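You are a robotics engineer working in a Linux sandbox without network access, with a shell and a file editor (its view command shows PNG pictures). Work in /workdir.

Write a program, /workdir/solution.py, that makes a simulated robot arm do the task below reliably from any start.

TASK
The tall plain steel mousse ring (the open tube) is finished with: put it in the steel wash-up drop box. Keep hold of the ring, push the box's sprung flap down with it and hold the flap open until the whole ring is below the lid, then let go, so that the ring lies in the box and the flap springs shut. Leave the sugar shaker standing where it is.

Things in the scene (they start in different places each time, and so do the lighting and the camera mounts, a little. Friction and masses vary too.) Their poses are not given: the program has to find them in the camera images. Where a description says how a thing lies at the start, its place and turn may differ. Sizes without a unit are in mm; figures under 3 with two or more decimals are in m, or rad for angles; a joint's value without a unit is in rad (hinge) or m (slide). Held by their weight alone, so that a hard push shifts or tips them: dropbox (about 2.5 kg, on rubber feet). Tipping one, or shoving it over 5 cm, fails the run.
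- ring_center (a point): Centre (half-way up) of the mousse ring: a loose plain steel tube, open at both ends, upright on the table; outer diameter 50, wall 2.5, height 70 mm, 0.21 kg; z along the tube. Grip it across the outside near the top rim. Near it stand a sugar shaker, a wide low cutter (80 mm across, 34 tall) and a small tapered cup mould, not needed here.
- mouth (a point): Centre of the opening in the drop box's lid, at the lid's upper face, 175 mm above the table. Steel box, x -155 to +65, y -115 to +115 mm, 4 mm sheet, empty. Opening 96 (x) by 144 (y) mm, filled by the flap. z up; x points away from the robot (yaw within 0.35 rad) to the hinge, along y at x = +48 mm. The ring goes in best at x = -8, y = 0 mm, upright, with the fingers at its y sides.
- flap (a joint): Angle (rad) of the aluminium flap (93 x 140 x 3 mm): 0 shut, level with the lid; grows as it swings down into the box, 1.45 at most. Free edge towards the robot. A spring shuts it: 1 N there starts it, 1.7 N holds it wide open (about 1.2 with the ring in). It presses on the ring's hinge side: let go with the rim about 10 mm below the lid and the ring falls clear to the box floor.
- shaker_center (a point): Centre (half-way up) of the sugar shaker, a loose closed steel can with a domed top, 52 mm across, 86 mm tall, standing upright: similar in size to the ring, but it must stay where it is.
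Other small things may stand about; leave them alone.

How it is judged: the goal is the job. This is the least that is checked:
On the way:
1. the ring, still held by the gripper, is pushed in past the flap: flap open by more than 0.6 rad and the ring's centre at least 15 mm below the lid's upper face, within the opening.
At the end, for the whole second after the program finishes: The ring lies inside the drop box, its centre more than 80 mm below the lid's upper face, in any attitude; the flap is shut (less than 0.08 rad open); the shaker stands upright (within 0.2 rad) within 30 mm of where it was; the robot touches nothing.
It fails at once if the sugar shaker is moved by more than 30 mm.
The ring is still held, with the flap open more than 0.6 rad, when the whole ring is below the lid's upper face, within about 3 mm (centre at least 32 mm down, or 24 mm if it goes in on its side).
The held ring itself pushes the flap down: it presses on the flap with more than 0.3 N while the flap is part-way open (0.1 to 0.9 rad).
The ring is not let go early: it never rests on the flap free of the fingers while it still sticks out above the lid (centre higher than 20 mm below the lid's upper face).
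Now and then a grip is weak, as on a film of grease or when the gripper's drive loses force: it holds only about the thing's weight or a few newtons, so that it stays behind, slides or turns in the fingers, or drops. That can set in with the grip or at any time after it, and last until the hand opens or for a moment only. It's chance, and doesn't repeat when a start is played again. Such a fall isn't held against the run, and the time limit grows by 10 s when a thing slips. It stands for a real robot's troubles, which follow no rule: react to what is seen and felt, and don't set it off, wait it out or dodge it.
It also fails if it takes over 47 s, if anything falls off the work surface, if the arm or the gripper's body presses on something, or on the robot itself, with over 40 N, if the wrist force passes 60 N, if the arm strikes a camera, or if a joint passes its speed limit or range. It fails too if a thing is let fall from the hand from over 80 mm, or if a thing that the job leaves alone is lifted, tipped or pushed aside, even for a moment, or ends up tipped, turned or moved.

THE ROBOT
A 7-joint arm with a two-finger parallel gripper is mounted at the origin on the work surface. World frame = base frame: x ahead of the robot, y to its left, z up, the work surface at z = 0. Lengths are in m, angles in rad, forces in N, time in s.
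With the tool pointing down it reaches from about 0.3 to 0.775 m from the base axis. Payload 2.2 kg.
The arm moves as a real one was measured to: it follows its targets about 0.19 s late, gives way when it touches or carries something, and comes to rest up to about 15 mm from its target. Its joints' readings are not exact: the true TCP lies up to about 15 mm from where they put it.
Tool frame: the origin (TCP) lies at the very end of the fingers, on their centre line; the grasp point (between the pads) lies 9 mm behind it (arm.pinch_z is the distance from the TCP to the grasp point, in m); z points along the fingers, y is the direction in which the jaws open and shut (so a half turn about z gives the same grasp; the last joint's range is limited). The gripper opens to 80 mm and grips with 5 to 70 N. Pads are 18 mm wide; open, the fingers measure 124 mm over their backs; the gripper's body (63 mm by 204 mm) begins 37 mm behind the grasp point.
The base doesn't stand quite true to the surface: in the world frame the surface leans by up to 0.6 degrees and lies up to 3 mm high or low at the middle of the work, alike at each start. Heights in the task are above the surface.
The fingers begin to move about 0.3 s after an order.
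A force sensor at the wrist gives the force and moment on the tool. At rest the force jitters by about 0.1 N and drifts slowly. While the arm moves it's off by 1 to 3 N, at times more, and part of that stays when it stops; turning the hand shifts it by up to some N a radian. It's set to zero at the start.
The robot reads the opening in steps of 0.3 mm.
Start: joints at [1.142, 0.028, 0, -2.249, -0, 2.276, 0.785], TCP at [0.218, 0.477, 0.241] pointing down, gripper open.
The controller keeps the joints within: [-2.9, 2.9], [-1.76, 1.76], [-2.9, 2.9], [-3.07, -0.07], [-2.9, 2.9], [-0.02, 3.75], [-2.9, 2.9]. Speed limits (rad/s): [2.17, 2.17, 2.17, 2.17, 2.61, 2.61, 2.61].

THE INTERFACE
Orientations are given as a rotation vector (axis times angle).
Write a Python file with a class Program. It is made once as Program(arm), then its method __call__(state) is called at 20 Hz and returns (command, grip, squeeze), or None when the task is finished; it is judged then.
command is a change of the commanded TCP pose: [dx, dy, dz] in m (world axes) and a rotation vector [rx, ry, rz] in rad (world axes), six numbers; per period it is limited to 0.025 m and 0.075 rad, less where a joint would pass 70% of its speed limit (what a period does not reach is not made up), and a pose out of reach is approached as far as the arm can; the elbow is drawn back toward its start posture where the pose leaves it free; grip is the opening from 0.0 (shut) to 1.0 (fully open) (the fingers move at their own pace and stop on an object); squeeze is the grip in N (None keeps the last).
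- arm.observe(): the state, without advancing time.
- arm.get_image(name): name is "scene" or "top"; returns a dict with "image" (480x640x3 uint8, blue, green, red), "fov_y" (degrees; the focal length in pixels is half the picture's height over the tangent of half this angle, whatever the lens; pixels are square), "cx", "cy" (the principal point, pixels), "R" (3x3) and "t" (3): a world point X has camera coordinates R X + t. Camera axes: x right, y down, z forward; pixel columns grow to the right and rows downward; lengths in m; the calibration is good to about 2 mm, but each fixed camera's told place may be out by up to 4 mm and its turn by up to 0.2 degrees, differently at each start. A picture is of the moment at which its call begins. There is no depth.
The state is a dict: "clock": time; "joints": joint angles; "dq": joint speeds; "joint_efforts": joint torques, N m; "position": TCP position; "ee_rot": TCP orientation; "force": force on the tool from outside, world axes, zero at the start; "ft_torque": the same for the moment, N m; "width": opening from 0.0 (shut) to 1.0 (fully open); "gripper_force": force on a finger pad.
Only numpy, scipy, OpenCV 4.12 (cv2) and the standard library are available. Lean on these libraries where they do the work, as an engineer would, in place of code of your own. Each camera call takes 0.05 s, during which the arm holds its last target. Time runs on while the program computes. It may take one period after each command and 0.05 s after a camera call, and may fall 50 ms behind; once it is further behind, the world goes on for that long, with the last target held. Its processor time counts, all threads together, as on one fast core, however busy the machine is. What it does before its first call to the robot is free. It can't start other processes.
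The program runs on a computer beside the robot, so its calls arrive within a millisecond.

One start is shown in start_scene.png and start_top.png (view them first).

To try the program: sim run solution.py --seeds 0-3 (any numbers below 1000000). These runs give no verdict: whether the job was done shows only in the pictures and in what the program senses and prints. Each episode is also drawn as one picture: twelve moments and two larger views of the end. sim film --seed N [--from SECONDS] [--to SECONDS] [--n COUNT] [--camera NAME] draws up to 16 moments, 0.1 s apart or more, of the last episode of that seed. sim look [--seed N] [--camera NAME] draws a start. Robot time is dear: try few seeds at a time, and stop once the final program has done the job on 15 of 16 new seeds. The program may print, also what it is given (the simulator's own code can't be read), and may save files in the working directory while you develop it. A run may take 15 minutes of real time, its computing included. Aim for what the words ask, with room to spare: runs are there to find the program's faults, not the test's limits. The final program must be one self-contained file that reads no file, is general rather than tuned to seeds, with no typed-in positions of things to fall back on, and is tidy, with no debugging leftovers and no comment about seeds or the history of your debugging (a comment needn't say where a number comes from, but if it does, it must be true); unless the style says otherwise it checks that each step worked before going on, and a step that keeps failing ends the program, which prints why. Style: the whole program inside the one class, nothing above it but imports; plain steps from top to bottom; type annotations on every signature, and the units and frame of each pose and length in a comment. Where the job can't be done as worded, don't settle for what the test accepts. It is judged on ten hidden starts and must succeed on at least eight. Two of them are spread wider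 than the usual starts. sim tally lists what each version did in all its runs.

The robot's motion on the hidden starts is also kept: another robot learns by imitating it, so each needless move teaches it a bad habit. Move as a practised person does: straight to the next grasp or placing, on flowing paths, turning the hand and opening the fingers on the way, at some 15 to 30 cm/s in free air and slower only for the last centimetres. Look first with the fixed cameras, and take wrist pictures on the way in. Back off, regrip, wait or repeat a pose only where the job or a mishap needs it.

View /workdir/start_scene.png

View /workdir/start_top.png

```bash
cd /workdir; ls -la; sim --help; sim run --help; sim look --help; sim film --help; nproc
```

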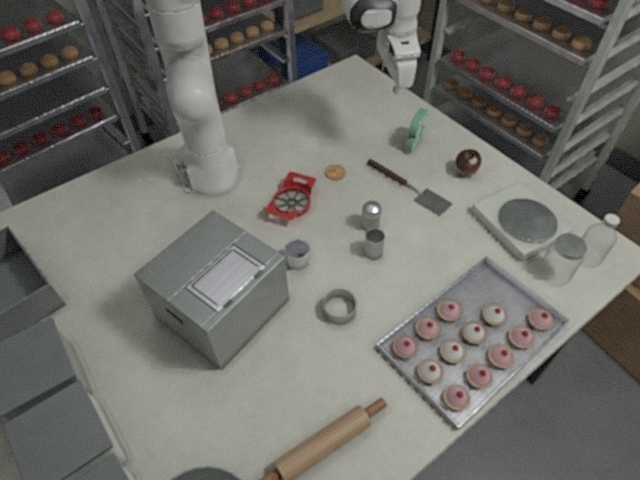

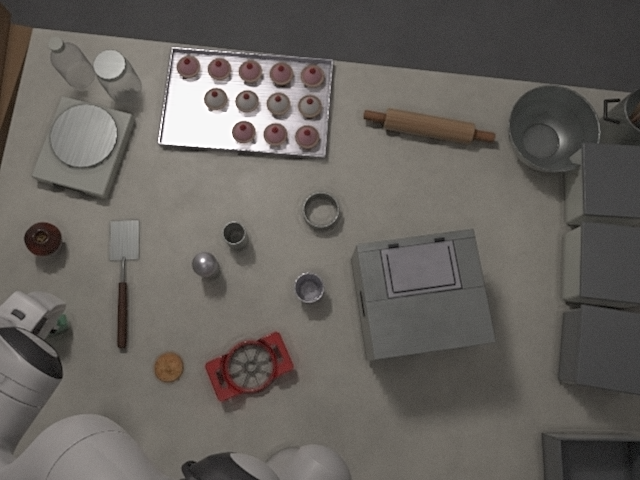

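```text
total 868
drwxr-xr-x  3 agent agent   4096 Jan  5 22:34 .
drwxr-xr-x 23 root  root    4096 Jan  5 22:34 ..
drwxr-xr-x  2 agent agent   4096 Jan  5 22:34 pics
-rw-r--r--  1 agent agent 472151 Jan  1  1970 start_scene.png
-rw-r--r--  1 agent agent 401011 Jan  1  1970 start_top.png
usage: sim [-h] {run,look,film,tally} ...

positional arguments:
  {run,look,film,tally}

options:
  -h, --help            show this help message and exit
usage: sim run [-h] [--seeds SEEDS] [--film] program

positional arguments:
  program

options:
  -h, --help     show this help message and exit
  --seeds SEEDS
  --film
usage: sim look [-h] [--seed SEED] [--camera CAMERA]

options:
  -h, --help       show this help message and exit
  --seed SEED
  --camera CAMERA
usage: sim film [-h] [--seed SEED] [--from START] [--to STOP] [--n N]
                [--camera CAMERA]

options:
  -h, --help       show this help message and exit
  --seed SEED
  --from START
  --to STOP
  --n N
  --camera CAMERA
4
```

```bash
cd /workdir; mkdir -p data; cat > grab.py <<'E'
import numpy as np, pickle, os, time
class Program:
    def __init__(s, arm):
        s.arm=arm
    def __call__(s, st):
        d={n:[s.arm.get_image(n) for _ in range(3)] for n in ("scene","top")}
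        d['st']=st
        import hashlib
        name='data/%d.pkl'%time.time_ns()
        pickle.dump(d,open(name,'wb'))
        print(name, s.arm.pinch_z, [a for a in dir(s.arm) if a[0]!='_'])
        for n in ("scene","top"):
            c=d[n][0]; print(n,c['fov_y'],c['cx'],c['cy'],-np.array(c['R']).T@np.array(c['t']), list(c))
        return None
E
time sim run grab.py --seeds 0-3; sim look --seed 5; ls pics data; sim tally
```

```text
seed 0: ran (1.6 s)
  peaks (forces smoothed over 0.04 s; joint_speed as a share of its limit): {'wrist_N': 0.03, 'joint_speed': 0.0}
  printed:
    data/1799188500032702938.pkl 0.0088 ['PlanningError', 'get_image', 'observe', 'pinch_z']
    scene 50.58905435993482 322.8676931976758 240.16011973719543 [ 1.04113498 -0.39936431  1.0783838 ] ['image', 'fov_y', 'cx', 'cy', 'R', 't']
    top 42.68489419764543 310.07344751813656 230.92689786456694 [0.25642974 0.01023931 1.33547536] ['image', 'fov_y', 'cx', 'cy', 'R', 't']
seed 1: ran (1.6 s)
  peaks (forces smoothed over 0.04 s; joint_speed as a share of its limit): {'wrist_N': 0.03, 'joint_speed': 0.0}
  printed:
    data/1799188499859300588.pkl 0.0088 ['PlanningError', 'get_image', 'observe', 'pinch_z']
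    scene 50.58905435993482 322.8676931976758 240.16011973719543 [ 1.04292391 -0.42144147  1.04196545] ['image', 'fov_y', 'cx', 'cy', 'R', 't']
    top 42.68489419764543 310.07344751813656 230.92689786456694 [0.24148389 0.02010615 1.35815864] ['image', 'fov_y', 'cx', 'cy', 'R', 't']
seed 2: ran (1.6 s)
  peaks (forces smoothed over 0.04 s; joint_speed as a share of its limit): {'wrist_N': 0.03, 'joint_speed': 0.0}
  printed:
    data/1799188500531503548.pkl 0.0088 ['PlanningError', 'get_image', 'observe', 'pinch_z']
    scene 50.58905435993482 322.8676931976758 240.16011973719543 [ 1.06103722 -0.39484556  1.06604999] ['image', 'fov_y', 'cx', 'cy', 'R', 't']
    top 42.68489419764543 310.07344751813656 230.92689786456694 [0.25117161 0.03802452 1.36115761] ['image', 'fov_y', 'cx', 'cy', 'R', 't']
seed 3: ran (1.6 s)
  peaks (forces smoothed over 0.04 s; joint_speed as a share of its limit): {'wrist_N': 0.03, 'joint_speed': 0.0}
  printed:
    data/1799188499698190888.pkl 0.0088 ['PlanningError', 'get_image', 'observe', 'pinch_z']
    scene 50.58905435993482 322.8676931976758 240.16011973719543 [ 1.05961468 -0.41073548  1.06722008] ['image', 'fov_y', 'cx', 'cy', 'R', 't']
    top 42.68489419764543 310.07344751813656 230.92689786456694 [0.26443911 0.02110464 1.36247594] ['image', 'fov_y', 'cx', 'cy', 'R', 't']
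4 run
picture: /workdir/pics/look_1.png
data:
1799188499698190888.pkl
1799188499859300588.pkl
1799188500032702938.pkl
1799188500531503548.pkl

pics:
look_1.png
version 1, grab.py: 4 runs, on seeds 0-3; peak wrist force 0 N, highest fall 0 mm, largest shift of a thing to be left alone 0 mm
The program as it stands hasn't run.

real	0m6.158s
user	0m0.022s
sys	0m0.004s
```

```bash
cd /workdir; rm data/*; sim run grab.py --seeds 0-23 > grab.log; python3 - <<'E'
import re,os
t=open('grab.log').read()
for s,n in re.findall(r'seed (\d+):.*?(data/\d+.pkl)',t,re.S): os.rename(n,f'data/s{s}.pkl')
import pickle,cv2,numpy as np
for cam in ('top','scene'):
  for k in range(4):
    ims=[pickle.load(open(f'data/s{s}.pkl','rb'))[cam][0]['image'] for s in range(6*k,6*k+6)]
    cv2.imwrite(f'pics/m_{cam}{k}.png',np.vstack([np.hstack(ims[:3]),np.hstack(ims[3:])]))
E
ls data
```

View /workdir/pics/m_top0.png

View /workdir/pics/m_scene0.png

View /workdir/pics/look_1.png

```text
s0.pkl
s1.pkl
s10.pkl
s11.pkl
s12.pkl
s13.pkl
s14.pkl
s15.pkl
s16.pkl
s17.pkl
s18.pkl
s19.pkl
s2.pkl
s20.pkl
s21.pkl
s22.pkl
s23.pkl
s3.pkl
s4.pkl
s5.pkl
s6.pkl
s7.pkl
s8.pkl
s9.pkl
```

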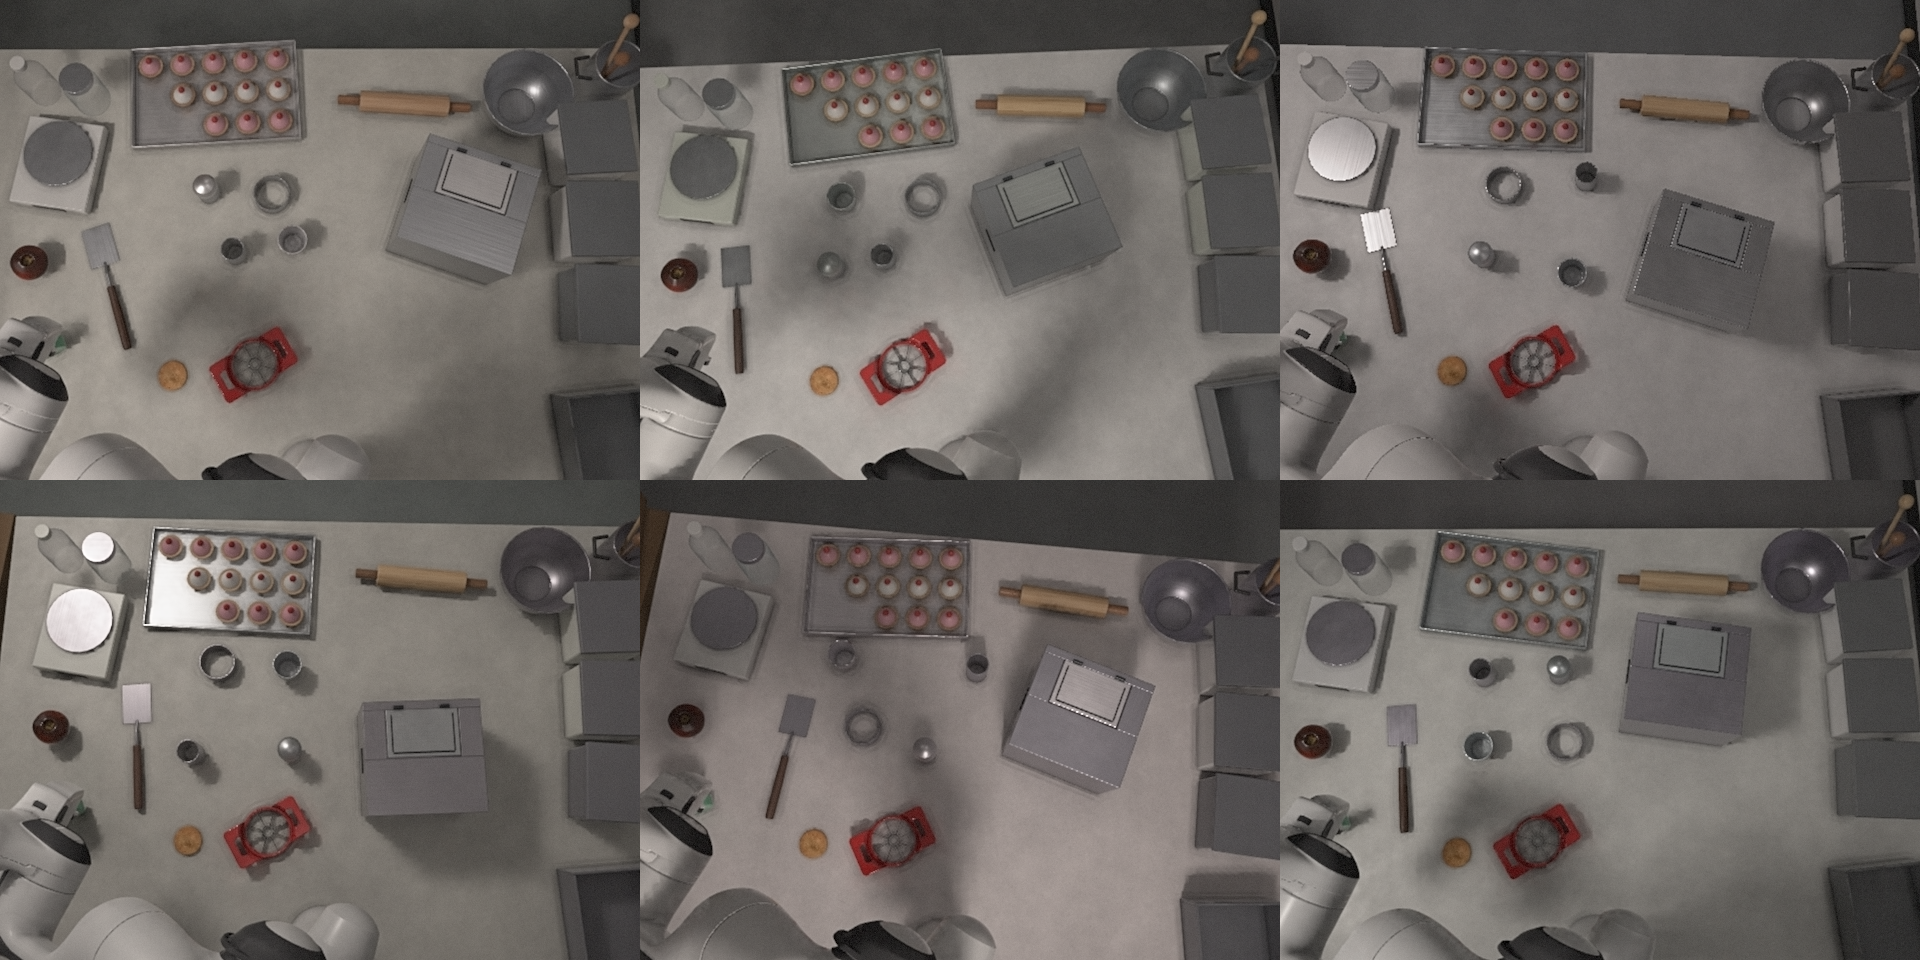

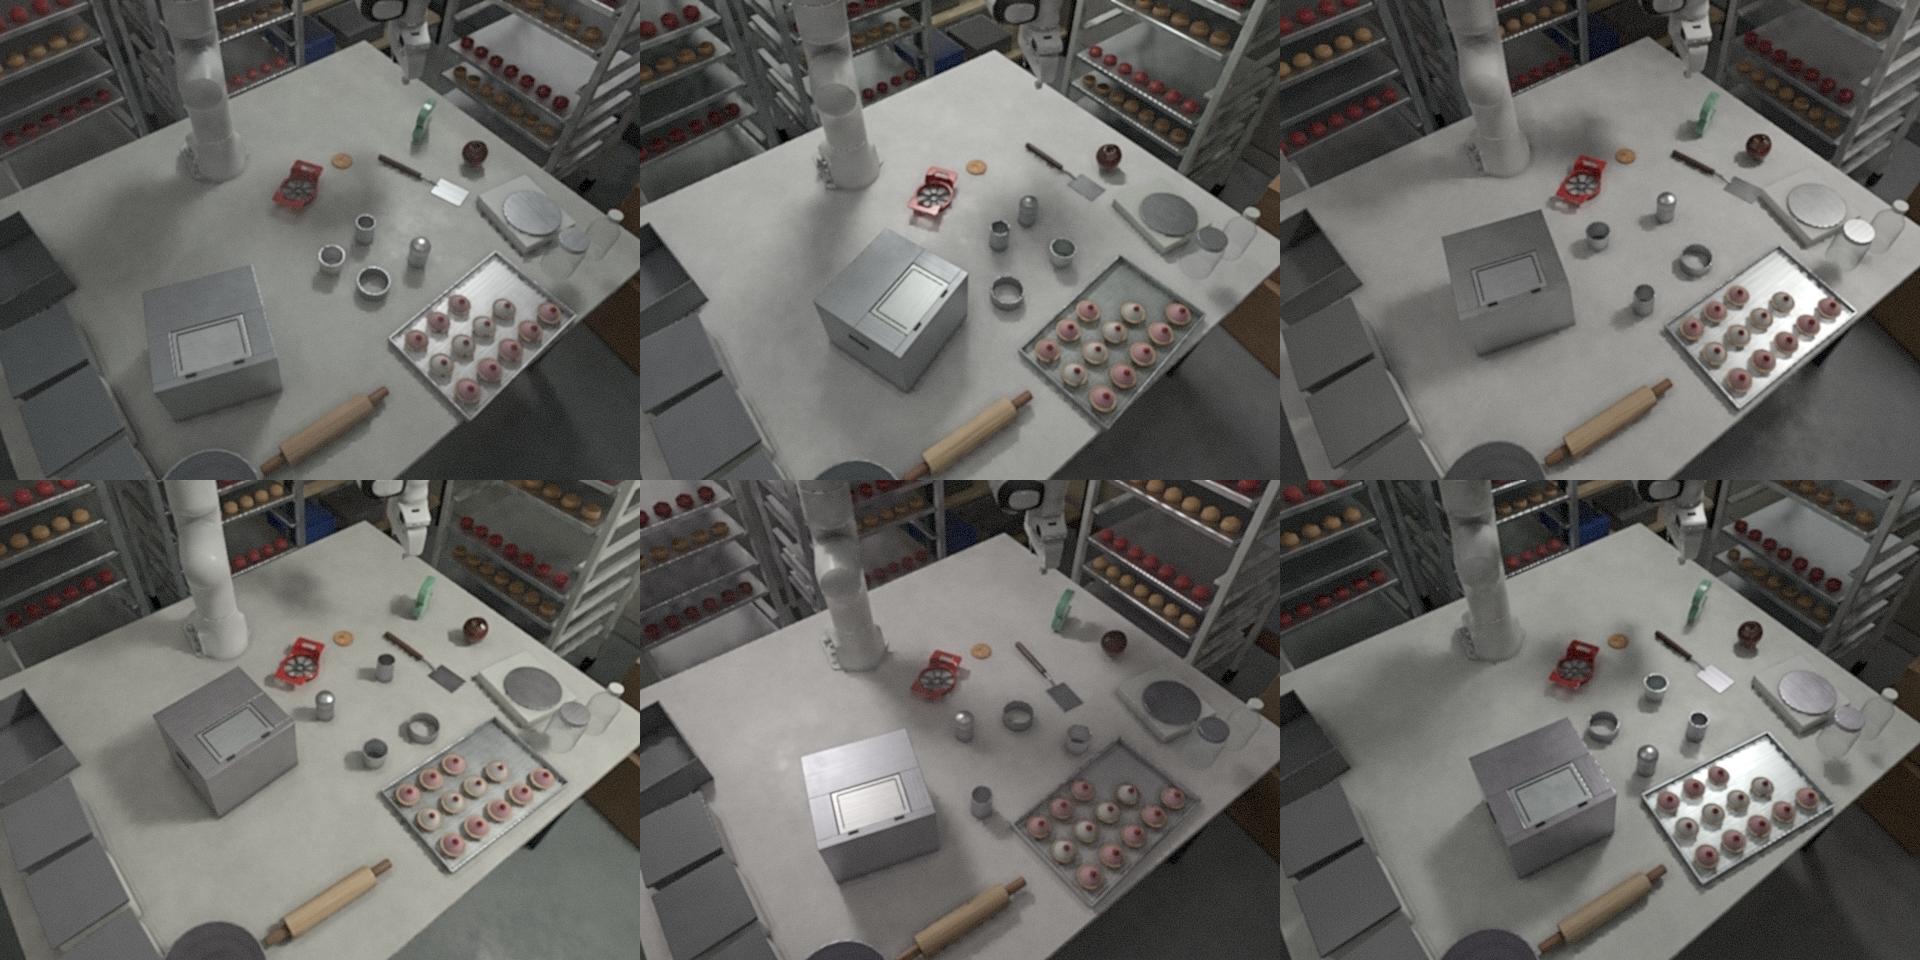

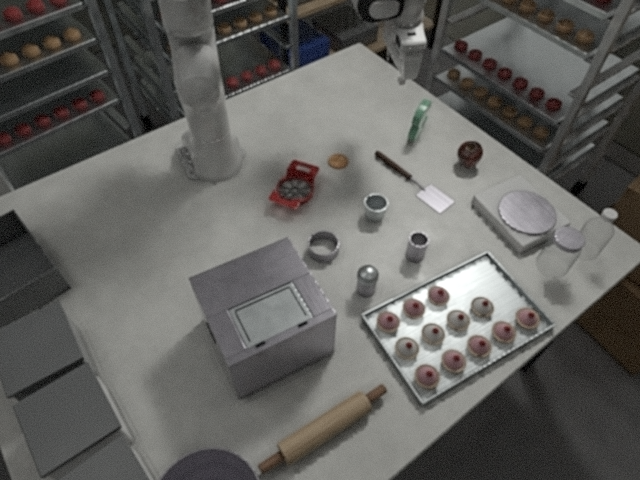

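```bash
cd /workdir; cat > util.py <<'E'
import pickle,cv2,numpy as np
def load(s): return pickle.load(open(f'data/s{s}.pkl','rb'))
def proj(c,X):
    p=np.asarray(X)@np.array(c['R']).T+np.array(c['t']); f=240/np.tan(np.radians(c['fov_y'])/2)
    return p[...,:2]/p[...,2:]*f+[c['cx'],c['cy']]
def rect(c,im,z,x0,x1,y0,y1,r):
    xs=np.arange(x1,x0,-r);ys=np.arange(y1,y0,-r)
    X,Y=np.meshgrid(xs,ys,indexing='ij');uv=proj(c,np.dstack([X,Y,X*0+z])).astype('f4')
    return cv2.remap(im,uv[...,0],uv[...,1],cv2.INTER_CUBIC)
E
python3 - <<'E'
from util import *
rows=[]
for s in (0,2,4):
    d=load(s); r=[]
    for n in ('top','scene'):
        ims=np.array([c['image'] for c in d[n]],'f4'); print(n,ims.std(0,ddof=1).mean())
        r.append(rect(d[n][0],ims[0].astype('u1'),.07,.33,.70,-.03,.37,.0008))
    for n in ('top','scene'):
        r.append(rect(d[n][0],d[n][0]['image'],.175,.33,.70,-.45,-.05,.0008))
    rows.append(np.hstack(r))
cv2.imwrite('pics/z.png',cv2.convertScaleAbs(np.vstack(rows),alpha=1.4))
E
```

View /workdir/pics/z.png

View /workdir/pics/m_top1.png

View /workdir/pics/m_scene2.png

```text
top 1.8422322
scene 3.0845606
top 2.006666
scene 3.1502929
top 1.9199121
scene 3.0876698
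```

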